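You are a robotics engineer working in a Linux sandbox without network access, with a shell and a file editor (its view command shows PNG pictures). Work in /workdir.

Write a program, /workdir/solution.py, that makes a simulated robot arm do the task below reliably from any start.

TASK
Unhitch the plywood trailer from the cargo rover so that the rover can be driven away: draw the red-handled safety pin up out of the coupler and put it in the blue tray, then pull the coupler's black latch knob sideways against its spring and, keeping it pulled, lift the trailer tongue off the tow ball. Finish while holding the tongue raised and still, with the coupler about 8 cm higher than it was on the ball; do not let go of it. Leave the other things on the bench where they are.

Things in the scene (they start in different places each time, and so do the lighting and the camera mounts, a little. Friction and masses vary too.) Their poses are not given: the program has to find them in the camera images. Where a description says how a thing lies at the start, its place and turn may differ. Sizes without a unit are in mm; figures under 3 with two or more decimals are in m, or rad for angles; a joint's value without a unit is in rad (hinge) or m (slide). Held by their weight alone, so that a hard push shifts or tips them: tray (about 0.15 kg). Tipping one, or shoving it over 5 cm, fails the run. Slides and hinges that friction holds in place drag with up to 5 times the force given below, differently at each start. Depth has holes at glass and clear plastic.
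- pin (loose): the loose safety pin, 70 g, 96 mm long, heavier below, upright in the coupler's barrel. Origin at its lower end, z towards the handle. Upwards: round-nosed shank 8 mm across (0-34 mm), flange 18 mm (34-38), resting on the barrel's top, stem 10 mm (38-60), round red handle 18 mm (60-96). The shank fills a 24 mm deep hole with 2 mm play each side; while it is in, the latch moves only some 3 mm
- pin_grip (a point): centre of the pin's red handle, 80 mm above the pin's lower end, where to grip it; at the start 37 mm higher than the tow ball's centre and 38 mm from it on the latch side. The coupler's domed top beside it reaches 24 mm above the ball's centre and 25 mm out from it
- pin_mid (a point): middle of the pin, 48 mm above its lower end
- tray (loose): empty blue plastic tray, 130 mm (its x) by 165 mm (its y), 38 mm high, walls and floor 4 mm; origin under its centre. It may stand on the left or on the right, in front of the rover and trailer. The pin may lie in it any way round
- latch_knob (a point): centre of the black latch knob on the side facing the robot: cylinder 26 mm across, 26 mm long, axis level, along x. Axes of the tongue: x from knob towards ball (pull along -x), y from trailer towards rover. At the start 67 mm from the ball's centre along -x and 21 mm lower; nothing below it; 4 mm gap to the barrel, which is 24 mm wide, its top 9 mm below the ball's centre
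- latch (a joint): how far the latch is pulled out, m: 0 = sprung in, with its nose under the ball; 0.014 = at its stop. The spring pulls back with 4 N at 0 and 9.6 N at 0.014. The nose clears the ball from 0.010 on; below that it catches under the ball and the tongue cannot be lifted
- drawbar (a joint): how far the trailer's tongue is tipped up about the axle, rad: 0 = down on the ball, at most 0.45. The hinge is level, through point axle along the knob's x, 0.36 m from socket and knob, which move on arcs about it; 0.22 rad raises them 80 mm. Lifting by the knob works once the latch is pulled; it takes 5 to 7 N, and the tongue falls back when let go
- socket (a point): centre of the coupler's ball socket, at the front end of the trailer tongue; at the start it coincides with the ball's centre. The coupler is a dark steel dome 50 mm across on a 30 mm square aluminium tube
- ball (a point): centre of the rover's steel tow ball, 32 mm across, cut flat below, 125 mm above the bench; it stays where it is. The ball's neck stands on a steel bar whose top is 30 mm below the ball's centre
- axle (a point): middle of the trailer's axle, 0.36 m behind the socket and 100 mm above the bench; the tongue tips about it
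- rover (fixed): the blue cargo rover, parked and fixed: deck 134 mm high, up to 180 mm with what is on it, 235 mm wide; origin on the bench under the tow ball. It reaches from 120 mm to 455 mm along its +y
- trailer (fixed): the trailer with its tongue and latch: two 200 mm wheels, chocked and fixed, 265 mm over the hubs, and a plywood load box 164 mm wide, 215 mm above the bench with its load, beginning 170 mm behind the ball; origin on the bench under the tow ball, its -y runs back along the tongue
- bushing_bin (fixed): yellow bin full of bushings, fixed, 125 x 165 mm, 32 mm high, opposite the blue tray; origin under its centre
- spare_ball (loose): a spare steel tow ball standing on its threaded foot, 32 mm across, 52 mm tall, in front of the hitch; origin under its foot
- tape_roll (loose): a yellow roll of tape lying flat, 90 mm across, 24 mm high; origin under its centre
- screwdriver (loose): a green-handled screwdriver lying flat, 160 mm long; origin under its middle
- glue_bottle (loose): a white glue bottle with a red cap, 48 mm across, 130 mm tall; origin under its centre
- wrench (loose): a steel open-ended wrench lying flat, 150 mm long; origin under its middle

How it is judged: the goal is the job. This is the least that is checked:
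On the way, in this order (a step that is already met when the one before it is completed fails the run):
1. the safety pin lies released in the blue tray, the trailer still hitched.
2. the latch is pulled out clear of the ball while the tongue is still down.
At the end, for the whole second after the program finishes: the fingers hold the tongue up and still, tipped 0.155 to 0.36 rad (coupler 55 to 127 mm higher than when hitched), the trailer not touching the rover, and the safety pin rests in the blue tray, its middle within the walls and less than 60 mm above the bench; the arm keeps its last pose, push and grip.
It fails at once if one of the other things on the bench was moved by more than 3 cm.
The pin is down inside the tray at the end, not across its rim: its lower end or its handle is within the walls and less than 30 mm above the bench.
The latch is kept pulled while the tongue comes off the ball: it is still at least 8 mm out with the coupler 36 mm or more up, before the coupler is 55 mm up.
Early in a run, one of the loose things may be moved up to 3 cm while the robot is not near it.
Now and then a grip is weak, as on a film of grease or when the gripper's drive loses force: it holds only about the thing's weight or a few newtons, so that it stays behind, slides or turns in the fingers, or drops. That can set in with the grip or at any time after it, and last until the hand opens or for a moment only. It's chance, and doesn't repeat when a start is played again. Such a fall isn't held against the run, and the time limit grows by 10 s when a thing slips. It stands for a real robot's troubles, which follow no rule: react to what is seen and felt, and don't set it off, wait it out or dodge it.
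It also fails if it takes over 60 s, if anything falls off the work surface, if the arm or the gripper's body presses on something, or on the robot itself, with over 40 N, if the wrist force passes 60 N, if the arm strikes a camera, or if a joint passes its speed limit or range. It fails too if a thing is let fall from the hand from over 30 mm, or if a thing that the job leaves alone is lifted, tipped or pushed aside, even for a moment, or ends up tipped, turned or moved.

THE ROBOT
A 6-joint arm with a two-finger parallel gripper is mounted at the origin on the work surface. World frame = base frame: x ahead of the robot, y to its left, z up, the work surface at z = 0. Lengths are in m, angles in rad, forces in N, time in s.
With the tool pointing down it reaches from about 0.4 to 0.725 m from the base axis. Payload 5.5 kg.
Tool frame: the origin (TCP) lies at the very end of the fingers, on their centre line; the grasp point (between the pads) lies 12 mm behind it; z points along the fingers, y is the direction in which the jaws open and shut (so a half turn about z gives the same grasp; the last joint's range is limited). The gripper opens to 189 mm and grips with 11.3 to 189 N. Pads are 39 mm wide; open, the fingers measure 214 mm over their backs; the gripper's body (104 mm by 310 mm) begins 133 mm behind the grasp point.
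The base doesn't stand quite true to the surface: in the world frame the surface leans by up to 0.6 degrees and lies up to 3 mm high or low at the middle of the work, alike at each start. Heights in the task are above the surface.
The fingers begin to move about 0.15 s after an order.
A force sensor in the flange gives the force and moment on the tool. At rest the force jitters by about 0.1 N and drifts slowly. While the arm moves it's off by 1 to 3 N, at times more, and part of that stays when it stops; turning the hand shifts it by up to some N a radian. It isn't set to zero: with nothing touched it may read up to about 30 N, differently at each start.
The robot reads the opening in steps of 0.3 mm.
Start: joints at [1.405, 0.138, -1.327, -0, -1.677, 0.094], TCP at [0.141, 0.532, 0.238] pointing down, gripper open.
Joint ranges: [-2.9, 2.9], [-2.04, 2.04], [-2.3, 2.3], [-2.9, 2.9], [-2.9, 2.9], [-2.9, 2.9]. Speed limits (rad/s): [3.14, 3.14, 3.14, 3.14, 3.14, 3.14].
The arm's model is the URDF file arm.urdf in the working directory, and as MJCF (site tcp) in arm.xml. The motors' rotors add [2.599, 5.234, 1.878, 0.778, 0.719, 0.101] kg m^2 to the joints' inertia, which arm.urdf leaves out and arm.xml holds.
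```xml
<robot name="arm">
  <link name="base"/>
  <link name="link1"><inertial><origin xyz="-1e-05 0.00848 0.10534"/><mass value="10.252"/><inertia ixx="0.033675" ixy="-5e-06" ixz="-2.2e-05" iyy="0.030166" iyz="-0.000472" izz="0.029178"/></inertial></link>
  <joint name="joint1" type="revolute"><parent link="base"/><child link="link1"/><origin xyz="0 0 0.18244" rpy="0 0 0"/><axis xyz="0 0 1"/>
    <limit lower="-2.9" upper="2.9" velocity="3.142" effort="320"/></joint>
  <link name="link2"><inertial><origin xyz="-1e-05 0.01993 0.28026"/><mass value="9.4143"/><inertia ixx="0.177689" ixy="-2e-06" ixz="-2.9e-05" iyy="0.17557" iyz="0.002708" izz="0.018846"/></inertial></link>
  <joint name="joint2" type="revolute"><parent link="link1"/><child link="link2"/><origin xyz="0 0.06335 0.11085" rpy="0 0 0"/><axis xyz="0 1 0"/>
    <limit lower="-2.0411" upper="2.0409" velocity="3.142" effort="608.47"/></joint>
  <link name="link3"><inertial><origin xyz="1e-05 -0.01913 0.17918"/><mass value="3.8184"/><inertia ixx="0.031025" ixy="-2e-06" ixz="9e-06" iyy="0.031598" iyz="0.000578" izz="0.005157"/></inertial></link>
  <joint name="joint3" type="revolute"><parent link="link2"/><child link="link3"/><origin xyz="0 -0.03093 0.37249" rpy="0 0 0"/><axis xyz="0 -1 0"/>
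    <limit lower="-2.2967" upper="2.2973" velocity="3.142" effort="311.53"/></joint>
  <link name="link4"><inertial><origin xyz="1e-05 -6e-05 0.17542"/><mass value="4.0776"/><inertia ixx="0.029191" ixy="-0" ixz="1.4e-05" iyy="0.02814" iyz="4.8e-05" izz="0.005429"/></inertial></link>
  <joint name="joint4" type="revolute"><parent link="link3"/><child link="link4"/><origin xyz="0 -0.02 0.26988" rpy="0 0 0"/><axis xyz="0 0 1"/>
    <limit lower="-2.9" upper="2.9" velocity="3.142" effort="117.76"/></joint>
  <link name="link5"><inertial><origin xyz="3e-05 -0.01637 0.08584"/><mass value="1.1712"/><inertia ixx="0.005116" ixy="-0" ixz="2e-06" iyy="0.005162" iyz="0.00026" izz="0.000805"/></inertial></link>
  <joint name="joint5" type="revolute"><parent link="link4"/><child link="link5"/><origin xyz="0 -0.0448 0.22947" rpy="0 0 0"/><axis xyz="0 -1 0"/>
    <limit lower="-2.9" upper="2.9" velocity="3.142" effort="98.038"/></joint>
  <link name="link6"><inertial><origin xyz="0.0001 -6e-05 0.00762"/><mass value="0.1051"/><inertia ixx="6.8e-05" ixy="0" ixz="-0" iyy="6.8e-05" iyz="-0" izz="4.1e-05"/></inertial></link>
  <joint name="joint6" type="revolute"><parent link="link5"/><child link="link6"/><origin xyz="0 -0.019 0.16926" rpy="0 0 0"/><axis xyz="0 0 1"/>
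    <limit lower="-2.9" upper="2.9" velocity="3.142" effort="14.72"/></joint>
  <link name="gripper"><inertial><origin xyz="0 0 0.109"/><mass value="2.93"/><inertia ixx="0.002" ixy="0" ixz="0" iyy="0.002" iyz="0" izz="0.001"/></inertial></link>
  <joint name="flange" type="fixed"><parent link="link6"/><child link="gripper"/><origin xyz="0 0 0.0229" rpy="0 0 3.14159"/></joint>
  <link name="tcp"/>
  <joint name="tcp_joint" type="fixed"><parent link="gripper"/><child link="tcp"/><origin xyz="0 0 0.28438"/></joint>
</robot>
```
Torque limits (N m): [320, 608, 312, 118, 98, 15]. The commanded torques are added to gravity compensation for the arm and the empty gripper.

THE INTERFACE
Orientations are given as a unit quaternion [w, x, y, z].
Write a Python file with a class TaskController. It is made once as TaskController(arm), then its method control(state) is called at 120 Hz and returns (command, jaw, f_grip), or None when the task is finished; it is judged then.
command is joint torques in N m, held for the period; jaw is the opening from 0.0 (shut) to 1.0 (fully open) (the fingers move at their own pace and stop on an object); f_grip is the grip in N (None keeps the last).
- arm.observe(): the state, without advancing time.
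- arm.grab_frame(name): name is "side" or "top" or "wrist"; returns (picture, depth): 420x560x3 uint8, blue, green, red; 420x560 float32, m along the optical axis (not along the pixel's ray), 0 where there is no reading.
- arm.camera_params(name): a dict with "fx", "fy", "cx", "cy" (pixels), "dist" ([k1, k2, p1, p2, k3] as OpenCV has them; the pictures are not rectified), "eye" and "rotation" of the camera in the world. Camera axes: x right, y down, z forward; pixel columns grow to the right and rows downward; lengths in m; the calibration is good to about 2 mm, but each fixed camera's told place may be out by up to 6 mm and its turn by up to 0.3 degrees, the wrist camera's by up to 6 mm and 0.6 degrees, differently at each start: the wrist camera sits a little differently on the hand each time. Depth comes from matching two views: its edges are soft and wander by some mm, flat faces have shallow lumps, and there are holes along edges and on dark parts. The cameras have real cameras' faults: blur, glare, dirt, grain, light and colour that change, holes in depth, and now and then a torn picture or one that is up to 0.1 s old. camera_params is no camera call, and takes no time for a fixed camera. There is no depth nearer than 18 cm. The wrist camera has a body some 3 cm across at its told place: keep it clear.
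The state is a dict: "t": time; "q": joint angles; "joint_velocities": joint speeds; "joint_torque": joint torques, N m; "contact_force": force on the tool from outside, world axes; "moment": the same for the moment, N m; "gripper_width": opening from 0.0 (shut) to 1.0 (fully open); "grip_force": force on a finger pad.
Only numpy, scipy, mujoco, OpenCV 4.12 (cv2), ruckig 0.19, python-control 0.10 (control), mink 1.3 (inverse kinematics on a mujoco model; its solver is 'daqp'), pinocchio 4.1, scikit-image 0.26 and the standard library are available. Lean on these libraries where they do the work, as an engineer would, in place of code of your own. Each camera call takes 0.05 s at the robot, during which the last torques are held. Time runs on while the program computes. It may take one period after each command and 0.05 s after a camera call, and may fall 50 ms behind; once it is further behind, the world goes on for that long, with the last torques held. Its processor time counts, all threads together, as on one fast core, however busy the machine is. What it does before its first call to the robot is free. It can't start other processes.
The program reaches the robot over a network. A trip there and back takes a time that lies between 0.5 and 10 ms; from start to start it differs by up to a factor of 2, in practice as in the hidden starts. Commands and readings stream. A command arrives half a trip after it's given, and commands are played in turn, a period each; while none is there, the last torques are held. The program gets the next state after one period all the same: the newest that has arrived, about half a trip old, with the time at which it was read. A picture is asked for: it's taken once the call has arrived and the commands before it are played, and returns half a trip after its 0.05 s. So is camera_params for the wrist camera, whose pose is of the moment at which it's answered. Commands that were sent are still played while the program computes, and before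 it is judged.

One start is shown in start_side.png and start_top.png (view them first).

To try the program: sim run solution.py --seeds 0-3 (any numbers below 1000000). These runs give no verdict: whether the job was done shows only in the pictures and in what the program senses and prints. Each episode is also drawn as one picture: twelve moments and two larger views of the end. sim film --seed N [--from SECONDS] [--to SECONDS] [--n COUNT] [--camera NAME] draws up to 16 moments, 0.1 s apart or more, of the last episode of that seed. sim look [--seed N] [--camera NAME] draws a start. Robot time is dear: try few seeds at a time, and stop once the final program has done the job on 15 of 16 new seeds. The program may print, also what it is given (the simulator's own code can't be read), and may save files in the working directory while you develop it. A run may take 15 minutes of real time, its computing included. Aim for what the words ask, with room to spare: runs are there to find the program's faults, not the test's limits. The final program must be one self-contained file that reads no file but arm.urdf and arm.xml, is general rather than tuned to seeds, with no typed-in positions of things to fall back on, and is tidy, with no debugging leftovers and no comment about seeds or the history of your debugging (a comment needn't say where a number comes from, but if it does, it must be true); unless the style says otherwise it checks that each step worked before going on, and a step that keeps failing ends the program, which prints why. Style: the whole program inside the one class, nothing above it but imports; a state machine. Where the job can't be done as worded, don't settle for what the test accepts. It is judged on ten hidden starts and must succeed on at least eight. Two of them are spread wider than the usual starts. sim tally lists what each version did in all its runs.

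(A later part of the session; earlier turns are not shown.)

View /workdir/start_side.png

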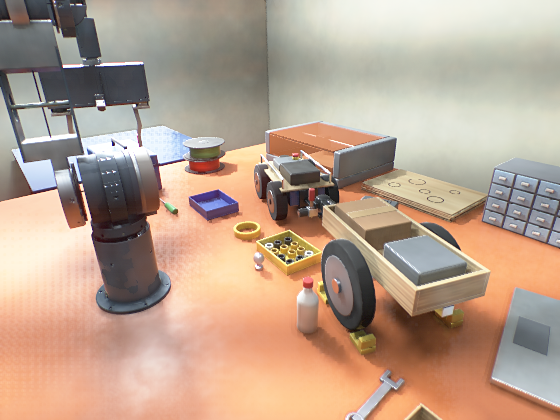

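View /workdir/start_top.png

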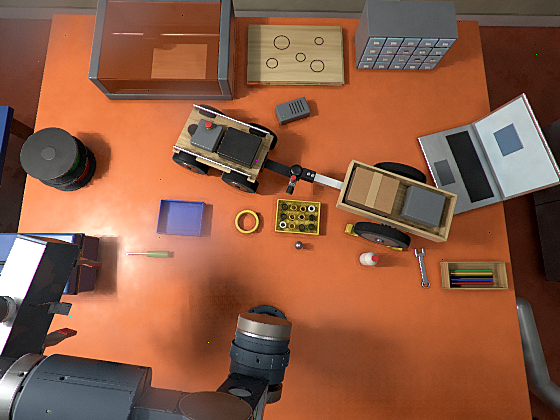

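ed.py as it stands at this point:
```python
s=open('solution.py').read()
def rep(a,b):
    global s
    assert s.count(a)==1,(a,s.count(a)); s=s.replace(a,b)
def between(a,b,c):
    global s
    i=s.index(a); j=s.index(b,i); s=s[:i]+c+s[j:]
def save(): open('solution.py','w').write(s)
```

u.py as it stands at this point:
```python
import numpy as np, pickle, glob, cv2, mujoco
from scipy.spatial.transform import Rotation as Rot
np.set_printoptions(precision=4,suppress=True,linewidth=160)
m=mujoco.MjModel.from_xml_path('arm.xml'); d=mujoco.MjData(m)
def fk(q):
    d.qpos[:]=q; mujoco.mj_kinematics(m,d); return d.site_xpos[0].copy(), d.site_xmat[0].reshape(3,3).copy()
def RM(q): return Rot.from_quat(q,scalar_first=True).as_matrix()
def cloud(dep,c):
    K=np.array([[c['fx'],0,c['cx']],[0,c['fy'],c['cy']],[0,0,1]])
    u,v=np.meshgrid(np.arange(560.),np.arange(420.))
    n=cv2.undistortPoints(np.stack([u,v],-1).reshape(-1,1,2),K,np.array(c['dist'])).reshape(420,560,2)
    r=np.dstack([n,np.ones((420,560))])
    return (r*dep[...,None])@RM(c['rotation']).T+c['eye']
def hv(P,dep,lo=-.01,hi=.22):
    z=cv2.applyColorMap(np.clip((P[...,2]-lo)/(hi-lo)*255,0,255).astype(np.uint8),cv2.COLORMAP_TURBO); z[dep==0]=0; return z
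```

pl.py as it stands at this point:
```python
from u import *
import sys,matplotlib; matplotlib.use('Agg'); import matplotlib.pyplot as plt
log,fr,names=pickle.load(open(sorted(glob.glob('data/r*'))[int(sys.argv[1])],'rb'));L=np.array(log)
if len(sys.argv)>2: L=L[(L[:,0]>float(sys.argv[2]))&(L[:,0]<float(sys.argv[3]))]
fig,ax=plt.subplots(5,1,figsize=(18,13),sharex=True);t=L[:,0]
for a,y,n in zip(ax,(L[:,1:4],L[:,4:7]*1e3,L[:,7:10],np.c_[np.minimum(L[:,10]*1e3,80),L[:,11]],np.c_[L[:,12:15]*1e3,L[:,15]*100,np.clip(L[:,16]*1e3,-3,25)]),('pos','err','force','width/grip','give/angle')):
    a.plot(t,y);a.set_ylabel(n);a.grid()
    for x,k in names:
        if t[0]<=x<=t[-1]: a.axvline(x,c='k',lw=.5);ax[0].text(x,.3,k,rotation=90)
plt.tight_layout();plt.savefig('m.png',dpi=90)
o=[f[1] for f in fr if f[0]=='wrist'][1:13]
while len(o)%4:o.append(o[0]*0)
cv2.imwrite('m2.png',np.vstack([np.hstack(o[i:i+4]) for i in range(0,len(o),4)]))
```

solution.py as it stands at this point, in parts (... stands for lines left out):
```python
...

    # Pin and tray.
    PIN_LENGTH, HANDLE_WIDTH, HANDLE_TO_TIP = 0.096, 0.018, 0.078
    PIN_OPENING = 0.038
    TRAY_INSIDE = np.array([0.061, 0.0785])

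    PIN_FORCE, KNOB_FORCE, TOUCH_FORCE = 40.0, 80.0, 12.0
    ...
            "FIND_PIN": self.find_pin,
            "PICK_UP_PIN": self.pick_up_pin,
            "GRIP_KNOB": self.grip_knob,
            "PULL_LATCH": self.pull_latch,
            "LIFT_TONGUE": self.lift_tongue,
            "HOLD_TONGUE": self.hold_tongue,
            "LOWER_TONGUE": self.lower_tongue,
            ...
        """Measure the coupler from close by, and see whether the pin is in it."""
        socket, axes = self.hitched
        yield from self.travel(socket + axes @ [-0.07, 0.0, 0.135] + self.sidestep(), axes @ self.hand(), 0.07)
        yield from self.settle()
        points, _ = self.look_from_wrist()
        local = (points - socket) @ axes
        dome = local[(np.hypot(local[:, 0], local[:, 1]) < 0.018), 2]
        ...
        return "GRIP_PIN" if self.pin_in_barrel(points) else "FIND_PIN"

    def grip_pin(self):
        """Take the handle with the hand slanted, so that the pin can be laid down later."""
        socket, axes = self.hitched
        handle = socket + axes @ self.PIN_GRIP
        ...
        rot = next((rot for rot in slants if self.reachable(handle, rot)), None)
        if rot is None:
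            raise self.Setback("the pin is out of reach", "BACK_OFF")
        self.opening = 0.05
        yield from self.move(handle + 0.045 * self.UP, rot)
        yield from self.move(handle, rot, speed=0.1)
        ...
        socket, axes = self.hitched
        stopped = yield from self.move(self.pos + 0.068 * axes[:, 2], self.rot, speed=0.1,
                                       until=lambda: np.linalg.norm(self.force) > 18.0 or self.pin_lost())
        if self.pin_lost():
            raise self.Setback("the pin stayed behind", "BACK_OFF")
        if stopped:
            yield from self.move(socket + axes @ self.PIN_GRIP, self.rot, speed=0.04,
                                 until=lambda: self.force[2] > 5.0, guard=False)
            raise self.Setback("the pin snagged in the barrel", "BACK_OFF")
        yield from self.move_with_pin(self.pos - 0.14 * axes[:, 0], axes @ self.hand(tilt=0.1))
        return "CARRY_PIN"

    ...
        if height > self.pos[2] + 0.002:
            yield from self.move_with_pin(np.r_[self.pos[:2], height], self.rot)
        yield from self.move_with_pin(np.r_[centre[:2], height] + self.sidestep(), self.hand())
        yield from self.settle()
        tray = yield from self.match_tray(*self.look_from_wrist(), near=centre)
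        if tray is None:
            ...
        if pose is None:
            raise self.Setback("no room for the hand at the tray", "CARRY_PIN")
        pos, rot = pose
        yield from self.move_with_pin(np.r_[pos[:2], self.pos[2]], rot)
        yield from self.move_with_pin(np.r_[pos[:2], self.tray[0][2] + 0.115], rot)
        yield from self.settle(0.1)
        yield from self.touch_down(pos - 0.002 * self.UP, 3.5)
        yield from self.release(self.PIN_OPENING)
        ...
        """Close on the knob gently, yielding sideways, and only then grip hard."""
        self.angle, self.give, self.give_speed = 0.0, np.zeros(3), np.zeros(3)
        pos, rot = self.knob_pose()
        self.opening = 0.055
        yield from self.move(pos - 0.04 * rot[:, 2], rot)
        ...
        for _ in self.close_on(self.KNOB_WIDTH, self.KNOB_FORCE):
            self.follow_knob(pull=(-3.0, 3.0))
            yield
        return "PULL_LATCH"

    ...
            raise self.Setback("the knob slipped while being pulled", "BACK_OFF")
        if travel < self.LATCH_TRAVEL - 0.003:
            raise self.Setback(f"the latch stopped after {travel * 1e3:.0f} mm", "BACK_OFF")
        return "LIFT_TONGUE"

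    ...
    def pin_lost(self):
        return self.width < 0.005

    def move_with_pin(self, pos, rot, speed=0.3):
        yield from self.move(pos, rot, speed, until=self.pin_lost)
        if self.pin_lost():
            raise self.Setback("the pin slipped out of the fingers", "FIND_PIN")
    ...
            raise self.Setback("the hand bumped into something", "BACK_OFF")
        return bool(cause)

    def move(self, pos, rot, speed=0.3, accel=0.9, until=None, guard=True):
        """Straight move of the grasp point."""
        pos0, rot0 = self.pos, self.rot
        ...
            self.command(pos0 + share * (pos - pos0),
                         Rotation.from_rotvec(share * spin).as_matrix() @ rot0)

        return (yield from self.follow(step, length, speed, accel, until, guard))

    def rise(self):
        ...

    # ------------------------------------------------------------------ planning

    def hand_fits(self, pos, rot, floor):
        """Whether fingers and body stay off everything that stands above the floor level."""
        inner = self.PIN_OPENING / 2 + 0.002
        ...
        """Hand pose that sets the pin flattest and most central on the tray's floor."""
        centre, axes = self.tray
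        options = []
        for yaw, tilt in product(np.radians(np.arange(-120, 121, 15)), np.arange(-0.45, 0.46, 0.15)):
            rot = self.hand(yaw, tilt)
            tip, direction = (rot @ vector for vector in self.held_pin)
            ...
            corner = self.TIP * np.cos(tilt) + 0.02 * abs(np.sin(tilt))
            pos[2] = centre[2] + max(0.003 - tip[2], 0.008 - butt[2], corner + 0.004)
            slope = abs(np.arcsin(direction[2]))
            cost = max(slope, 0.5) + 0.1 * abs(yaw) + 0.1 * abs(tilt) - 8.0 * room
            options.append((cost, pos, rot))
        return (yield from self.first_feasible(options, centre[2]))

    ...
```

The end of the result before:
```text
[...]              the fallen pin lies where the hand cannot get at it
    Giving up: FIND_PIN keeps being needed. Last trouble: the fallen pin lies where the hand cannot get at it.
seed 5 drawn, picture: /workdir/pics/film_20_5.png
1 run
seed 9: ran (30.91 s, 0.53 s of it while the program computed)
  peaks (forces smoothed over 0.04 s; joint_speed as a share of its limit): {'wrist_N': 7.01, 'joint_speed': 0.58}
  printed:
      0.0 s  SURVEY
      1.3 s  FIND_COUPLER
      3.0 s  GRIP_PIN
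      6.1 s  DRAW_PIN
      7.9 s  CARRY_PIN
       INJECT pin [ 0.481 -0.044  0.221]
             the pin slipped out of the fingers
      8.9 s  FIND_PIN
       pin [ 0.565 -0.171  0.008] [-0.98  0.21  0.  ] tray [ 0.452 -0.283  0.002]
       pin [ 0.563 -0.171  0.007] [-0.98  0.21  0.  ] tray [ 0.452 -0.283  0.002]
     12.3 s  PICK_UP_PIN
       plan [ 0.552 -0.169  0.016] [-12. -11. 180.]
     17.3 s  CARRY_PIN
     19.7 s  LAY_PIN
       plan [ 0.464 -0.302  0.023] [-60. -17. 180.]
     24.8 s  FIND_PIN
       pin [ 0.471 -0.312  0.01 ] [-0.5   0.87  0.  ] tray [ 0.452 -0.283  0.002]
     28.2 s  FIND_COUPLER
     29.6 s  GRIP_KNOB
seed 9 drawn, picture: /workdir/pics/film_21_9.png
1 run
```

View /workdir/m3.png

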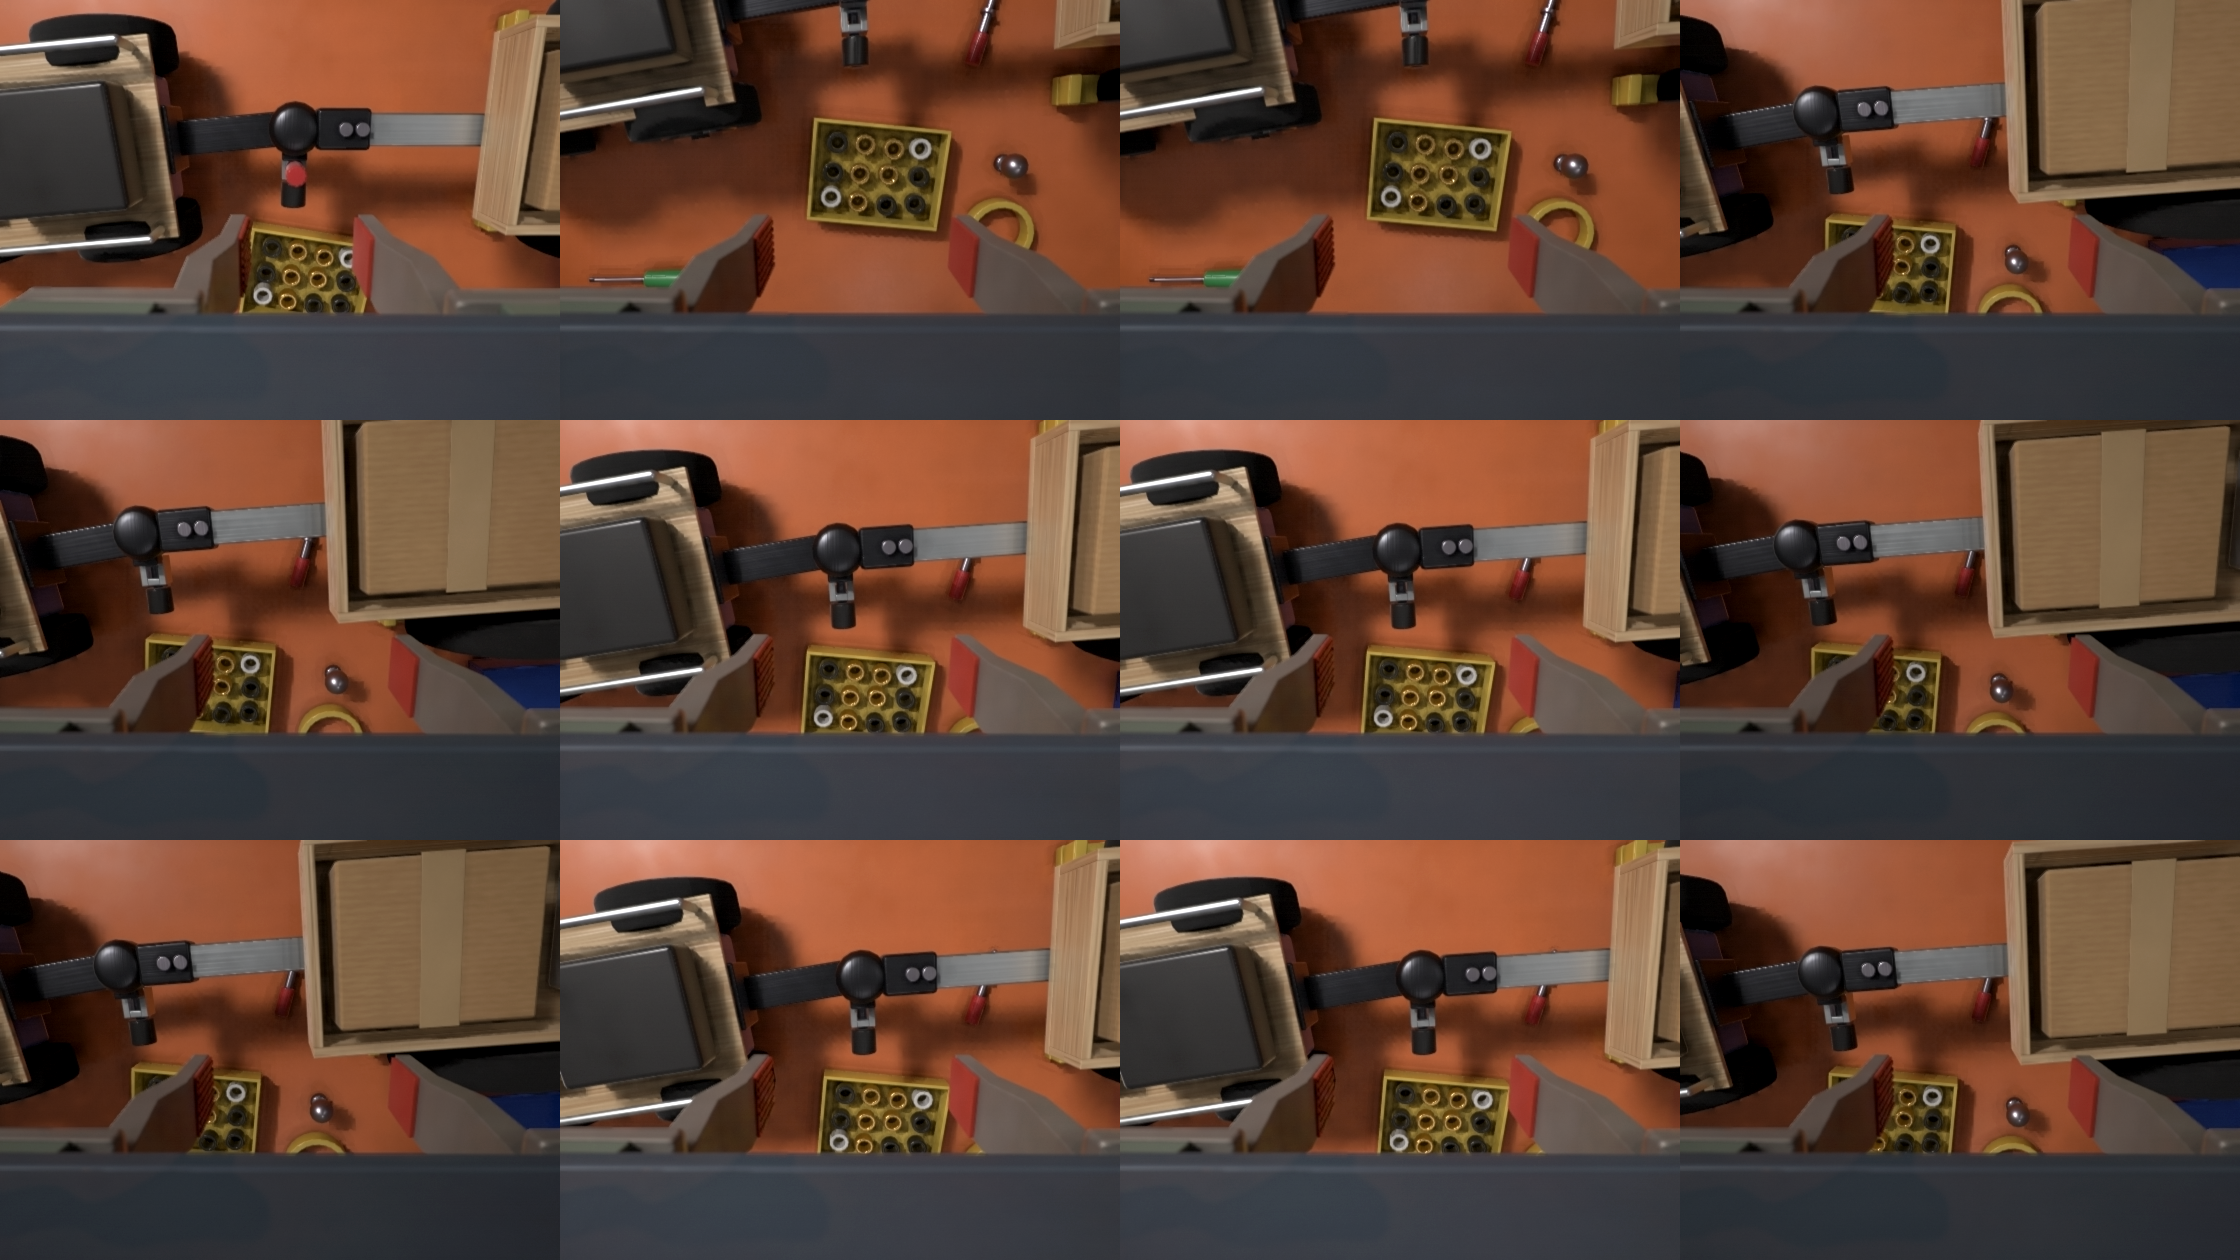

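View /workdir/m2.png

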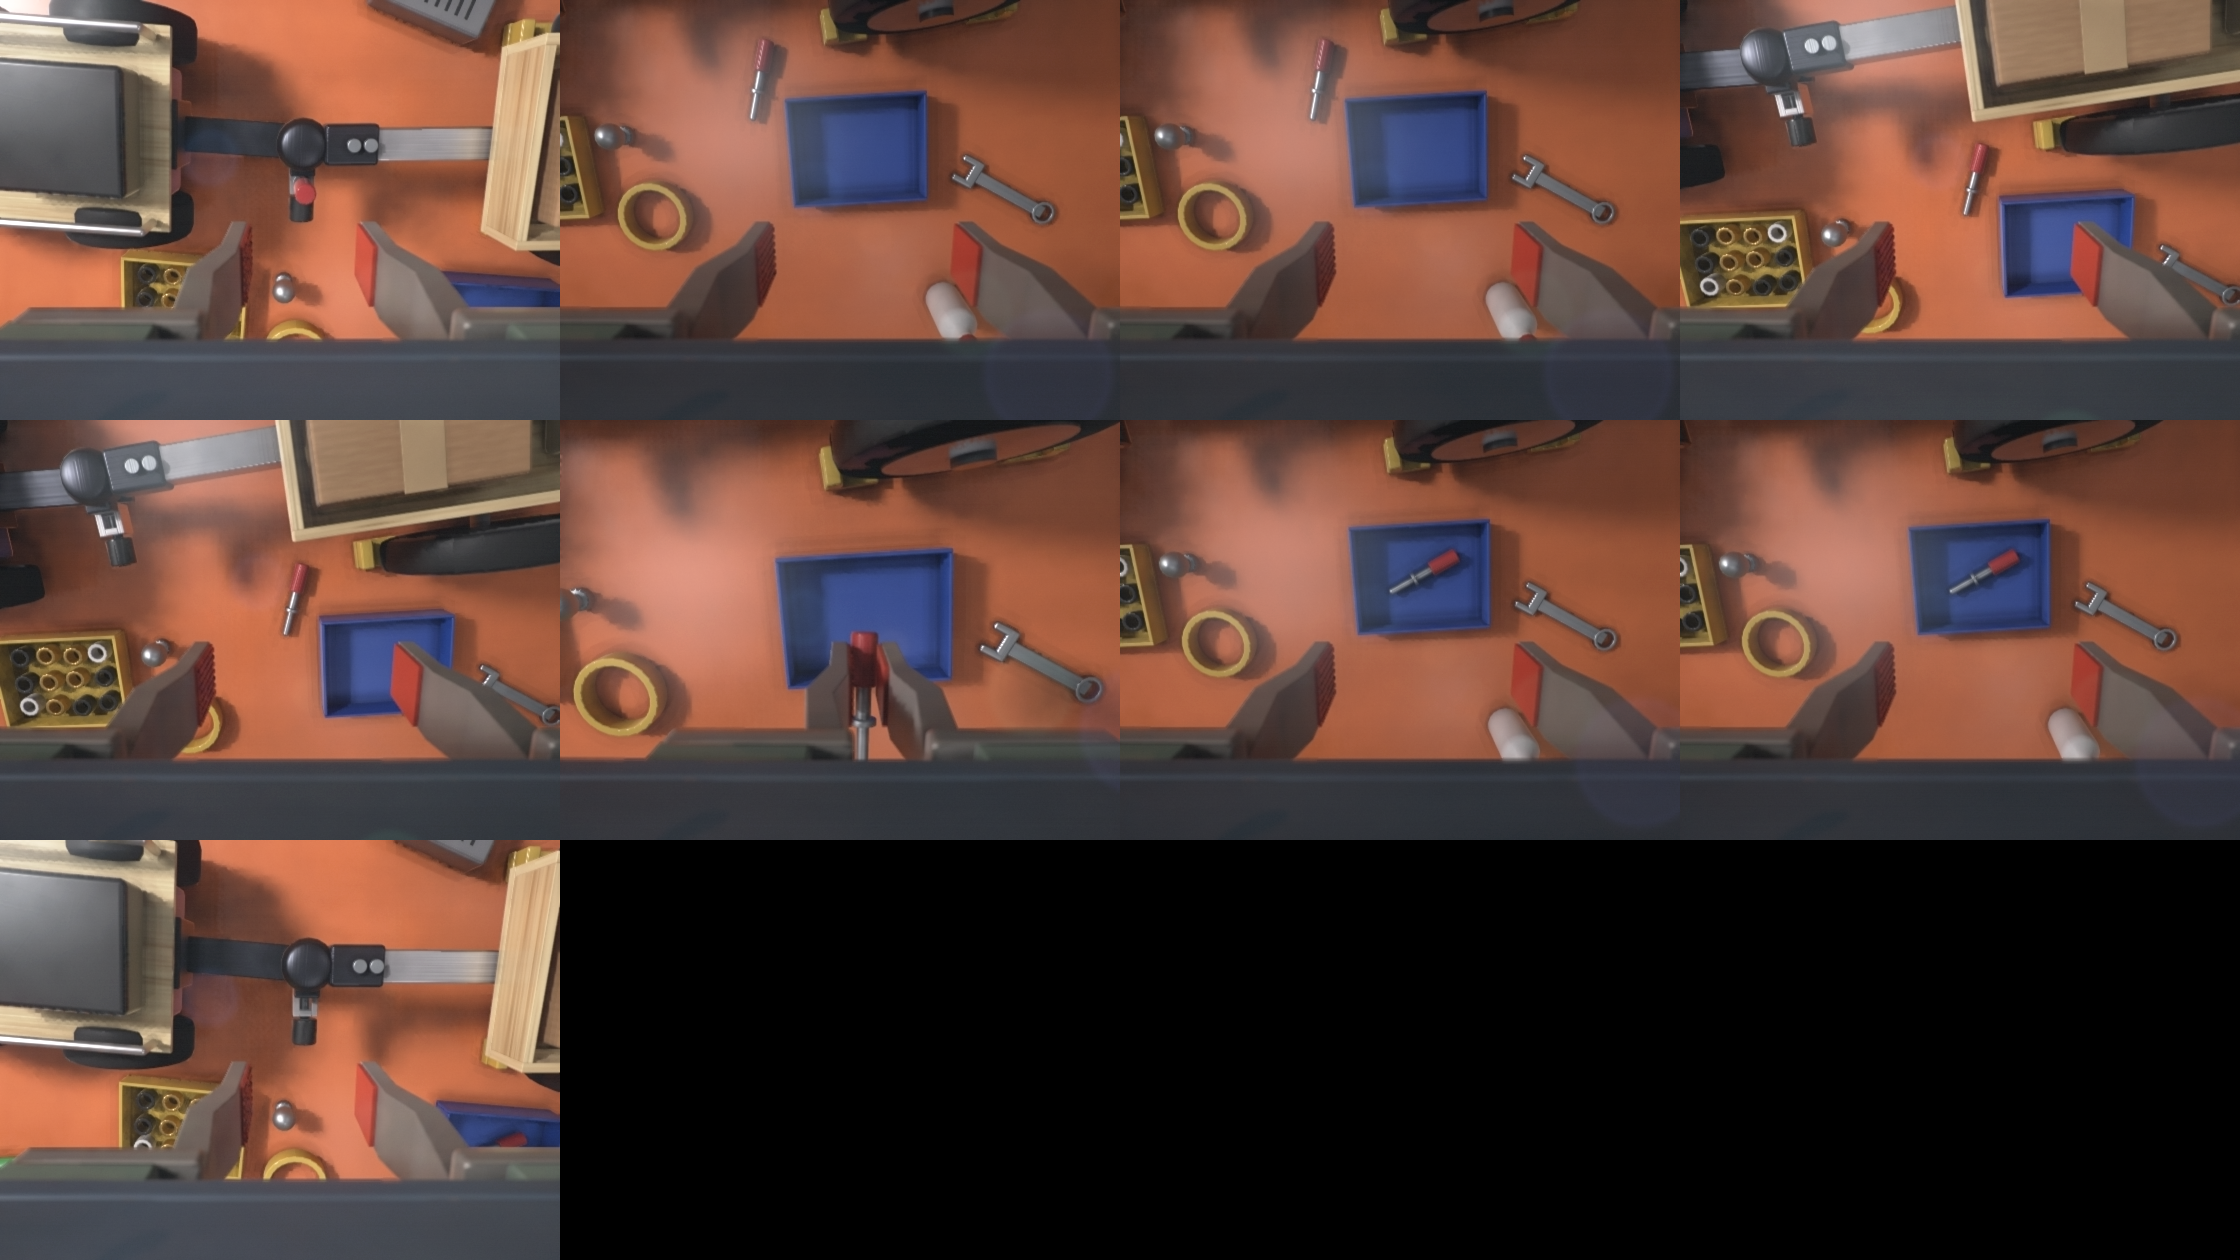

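```bash
cd /workdir; python - <<'E'
from ed import *
between("        slants = ","        self.opening = 0.05",'''        rot = axes @ self.hand(tilt=self.PIN_SLANT)
''')
rep("    PIN_OPENING = 0.038\n","    PIN_OPENING, PIN_SLANT = 0.038, 0.2\n")
rep("with the hand slanted, so that the pin can be laid down later","with the hand a little slanted, so that the pin lies flatter when laid down")
between("        yield from self.move_with_pin(self.pos - 0.14","        yield from self.settle()\n        tray =",'''        out = self.pos - 0.16 * axes[:, 0]
        out[2] = self.carry_height(out)
        yield from self.move_with_pin(out, self.carry_turn(out), via=self.pos - 0.11 * axes[:, 0])
        return "CARRY_PIN"

    def carry_pin(self):
        """Carry the pin low to above the tray, and measure the tray where it stands now."""
        centre, _ = self.tray
        above = np.r_[centre[:2], self.carry_height(self.pos)] + self.sidestep()
        if above[2] > self.pos[2] + 0.004:
            yield from self.move_with_pin(np.r_[self.pos[:2], above[2]], self.rot)
        yield from self.move_with_pin(above, self.carry_turn(above))
''')
between("    def move_with_pin","        if self.pin_lost():",'''    def move_with_pin(self, pos, rot, speed=0.3, via=None):
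        yield from self.move(pos, rot, speed, until=self.pin_lost, via=via)
''')
rep("""    def hand_fits(""",'''    def carry_height(self, start):
        """Lowest height at which the held pin clears everything between start and the tray."""
        way = np.linspace(start, self.tray[0], 60)
        tips = [way + rot @ self.held_pin[0] for rot in (self.rot, self.hand())]
        return max(self.height_at(np.vstack([way, *tips]), reach=0.03).max() + 0.11, 0.155)

    def carry_turn(self, pos):
        """The slant that keeps the pin upright, where the arm can fold that far."""
        rot = self.hand(tilt=self.PIN_SLANT)
        return rot if self.reachable(pos, rot) else self.hand()

    def hand_fits(''')
between("    def move(self","        return (yield from self.follow(step, length",'''    def move(self, pos, rot, speed=0.3, accel=0.9, until=None, guard=True, via=None):
        """Move the grasp point straight, or on a curve that bends towards via."""
        pos0, rot0 = self.pos, self.rot
        via = (pos0 + pos) / 2 if via is None else via
        spin = Rotation.from_matrix(rot @ rot0.T).as_rotvec()
        length = max(np.linalg.norm(via - pos0) + np.linalg.norm(pos - via), 0.22 * np.linalg.norm(spin))

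        def step(share):
            self.command((1 - share) ** 2 * pos0 + 2 * share * (1 - share) * via + share ** 2 * pos,
                         Rotation.from_rotvec(share * spin).as_matrix() @ rot0)

''')
rep("np.arange(-0.45, 0.46, 0.15)","np.arange(-0.6, 0.46, 0.15)")
rep("""            cost = max(slope, 0.5) + 0.1 * abs(yaw) + 0.1 * abs(tilt) - 8.0 * room
""","""            cost = max(slope, 0.5) + 0.08 * abs(yaw) + 0.1 * abs(tilt) - 12.0 * room
""")
rep("""        yield from self.move_with_pin(np.r_[pos[:2], self.pos[2]], rot)
        yield from self.move_with_pin(np.r_[pos[:2], self.tray[0][2] + 0.115], rot)
""","""        yield from self.move_with_pin(np.r_[pos[:2], self.tray[0][2] + 0.115], rot,
                                      via=np.r_[pos[:2], self.pos[2]])
""")
save()
E
python mk.py; sim run dbg.py --seeds 10-15 | grep -v -E "^ +[0-9.]+ s  (SURVEY|GRIP|DRAW|CARRY|PULL|LIFT|HOLD)"; sim tally | tail -2
cat > gr.py <<'E'
from u import *
import sys
for fn in sorted(glob.glob('data/r*'))[int(sys.argv[1]):]:
    log,fr,names=pickle.load(open(fn,'rb'));L=np.array(log);N=dict((k,t) for t,k in names)
    out=[]
    for a,b,g in (('DRAW_PIN','FIND_PIN',40),('PULL_LATCH',None,80)):
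        if a not in N: continue
        k=(L[:,0]>N[a])&(L[:,0]<(N[b]-.55 if b else 99));w=L[k][L[k,11]<g*.8]
        out.append((a,len(w),(w[0,0]-N[a]).round(2) if len(w) else None,L[k,11].min().round(1) if k.any() else None))
    if 'LIFT_TONGUE' in N:
        k=L[:,0]>N['LIFT_TONGUE'];k0=np.argmax(L[:,0]>=N['PULL_LATCH']);tr=(L[k,16]-L[k0,16])*1e3
        out.append(('latch',tr.min().round(1),tr.max().round(1),'F',np.linalg.norm(L[k,7:9],axis=1).min().round(1),L[-1,7:10].round(1)))
    print(fn[-12:],*[' '.join(map(str,o))+' |' for o in out])
E
python gr.py -6
```

```text
seed 10: ran (26.37 s, 0.68 s of it while the program computed)
  peaks (forces smoothed over 0.04 s; joint_speed as a share of its limit): {'wrist_N': 22.49, 'joint_speed': 0.54}
  printed:
      1.4 s  FIND_COUPLER
      9.9 s  LAY_PIN
       plan [0.404 0.185 0.063] [-105.   34.  180.]
     14.0 s  FIND_PIN
       pin [0.397 0.16  0.013] [0.31 0.95 0.  ] tray [0.408 0.198 0.005]
     17.3 s  FIND_COUPLER
             the coupler is 79 mm up
     25.1 s  Done: pin in the tray, tongue held up.
seed 11: ran (26.34 s, 0.75 s of it while the program computed)
  peaks (forces smoothed over 0.04 s; joint_speed as a share of its limit): {'wrist_N': 23.96, 'joint_speed': 0.54}
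  printed:
      1.4 s  FIND_COUPLER
      9.6 s  LAY_PIN
       plan [0.371 0.279 0.064] [120.  34. 180.]
     13.8 s  FIND_PIN
       pin [0.356 0.303 0.014] [ 0.5  -0.87  0.  ] tray [0.378 0.268 0.006]
     17.4 s  FIND_COUPLER
             the coupler is 79 mm up
     25.0 s  Done: pin in the tray, tongue held up.
seed 12: ran (30.88 s, 0.62 s of it while the program computed)
  peaks (forces smoothed over 0.04 s; joint_speed as a share of its limit): {'wrist_N': 22.99, 'joint_speed': 0.54}
  printed:
      1.4 s  FIND_COUPLER
             the pin stayed behind
      6.4 s  BACK_OFF
      7.4 s  FIND_COUPLER
     15.3 s  LAY_PIN
       plan [0.449 0.176 0.063] [-60.  34. 180.]
     18.9 s  FIND_PIN
       pin [0.465 0.151 0.012] [-0.5   0.87  0.  ] tray [0.438 0.188 0.004]
     21.8 s  FIND_COUPLER
             the coupler is 78 mm up
     29.6 s  Done: pin in the tray, tongue held up.
seed 13: ran (25.81 s, 0.69 s of it while the program computed)
  peaks (forces smoothed over 0.04 s; joint_speed as a share of its limit): {'wrist_N': 22.06, 'joint_speed': 0.54}
  printed:
      1.4 s  FIND_COUPLER
     10.2 s  LAY_PIN
       plan [ 0.378 -0.282  0.083] [ 60.  -0. 180.]
     13.3 s  FIND_PIN
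       pin [ 0.423 -0.214  0.01 ] [-0.59 -0.81  0.  ] tray [ 0.392 -0.263  0.002]
     16.5 s  FIND_COUPLER
             the coupler is 79 mm up
     24.5 s  Done: pin in the tray, tongue held up.
seed 14: ran (26.67 s, 0.53 s of it while the program computed)
  peaks (forces smoothed over 0.04 s; joint_speed as a share of its limit): {'wrist_N': 22.04, 'joint_speed': 0.54}
  printed:
      1.3 s  FIND_COUPLER
      9.8 s  LAY_PIN
       plan [0.471 0.209 0.063] [120.  34. 180.]
     14.1 s  FIND_PIN
       pin [0.456 0.236 0.014] [ 0.5  -0.87  0.  ] tray [0.478 0.198 0.005]
     17.6 s  FIND_COUPLER
             the coupler is 79 mm up
     25.4 s  Done: pin in the tray, tongue held up.
seed 15: ran (25.79 s, 0.51 s of it while the program computed)
  peaks (forces smoothed over 0.04 s; joint_speed as a share of its limit): {'wrist_N': 21.76, 'joint_speed': 0.54}
  printed:
      1.3 s  FIND_COUPLER
      9.4 s  LAY_PIN
       plan [0.424 0.2   0.063] [-105.   34.  180.]
     13.5 s  FIND_PIN
       pin [0.413 0.172 0.014] [0.31 0.95 0.  ] tray [0.428 0.212 0.005]
     16.8 s  FIND_COUPLER
             the coupler is 77 mm up
     24.5 s  Done: pin in the tray, tongue held up.
seed 10 drawn, picture: /workdir/pics/film_27_10.png
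seed 11 drawn, picture: /workdir/pics/film_27_11.png
seed 12 drawn, picture: /workdir/pics/film_27_12.png
seed 13 drawn, picture: /workdir/pics/film_27_13.png
seed 14 drawn, picture: /workdir/pics/film_27_14.png
seed 15 drawn, picture: /workdir/pics/film_27_15.png
6 run
version 14, dbg.py: 6 runs, on seeds 10-15; peak wrist force 24 N, highest fall 8 mm, largest shift of a thing to be left alone 0 mm
The program as it stands hasn't run.
7464.634.pkl DRAW_PIN 0 None 40.0 | PULL_LATCH 0 None 80.0 | latch 14.1 14.3 F 18.6 [21.5 -0.6 -6.9] |
7465.027.pkl DRAW_PIN 0 None 39.8 | PULL_LATCH 0 None 80.0 | latch 14.1 14.2 F 16.0 [19.1 -4.3 -7. ] |
7467.649.pkl DRAW_PIN 545 0.21 26.2 | PULL_LATCH 0 None 80.0 | latch 14.1 14.1 F 13.6 [20.8 -5.  -6.3] |
7477.456.pkl DRAW_PIN 0 None 40.0 | PULL_LATCH 0 None 80.0 | latch 14.1 14.2 F 18.8 [22.1 -2.3 -6.4] |
7498.671.pkl DRAW_PIN 0 None 40.0 | PULL_LATCH 0 None 80.0 | latch 14.1 14.2 F 18.0 [21.1 -4.2 -6.2] |
7499.163.pkl DRAW_PIN 0 None 40.0 | PULL_LATCH 0 None 80.0 | latch 14.1 14.2 F 18.2 [21.5 -1.2 -7.2] |
```

View /workdir/pics/film_27_13.png

```bash
cd /workdir; python pl.py -4 4 16; python -c "
from u import *
for fn in sorted(glob.glob('data/r*'))[-6:]:
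    log,fr,names=pickle.load(open(fn,'rb'));print(fn,fr[3][5]['tray'][0],fr[3][5]['hitched'][0])"
```

View /workdir/m.png

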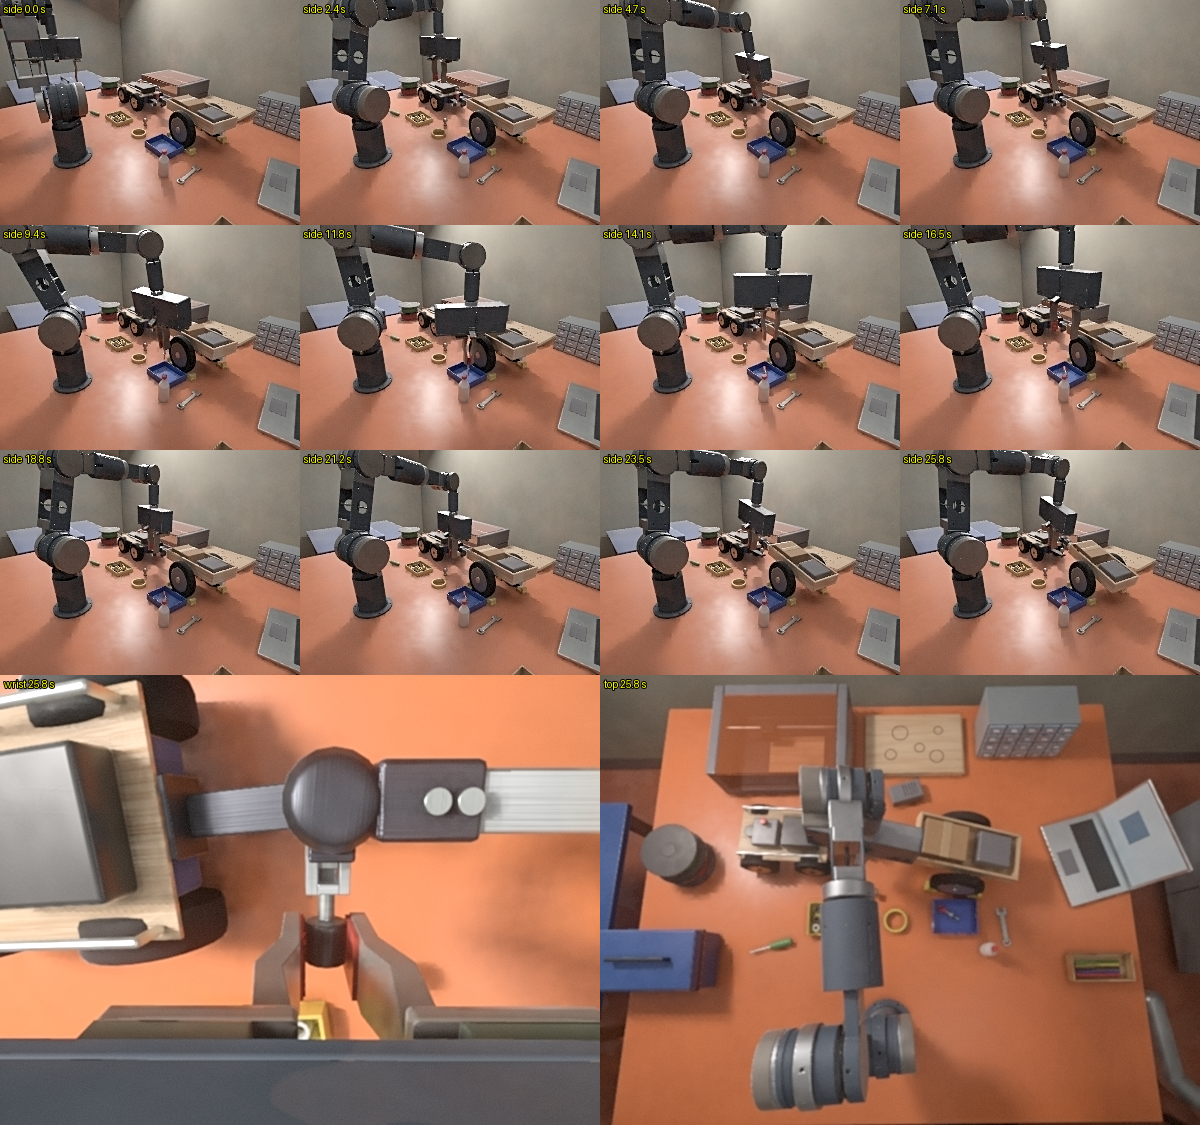

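```text
data/r1799227464.634.pkl [0.4025 0.2175 0.0035] [ 0.625  -0.0154  0.1246]
data/r1799227465.027.pkl [ 0.4025 -0.2275  0.005 ] [0.662  0.0778 0.1255]
data/r1799227467.649.pkl [0.3825 0.2475 0.0048] [0.6086 0.0688 0.1255]
data/r1799227477.456.pkl [0.4575 0.1825 0.0047] [0.7127 0.0766 0.125 ]
data/r1799227498.671.pkl [0.4125 0.2025 0.0057] [0.6644 0.0337 0.1245]
data/r1799227499.163.pkl [0.4525 0.2125 0.009 ] [ 0.6669 -0.0304  0.1248]
```

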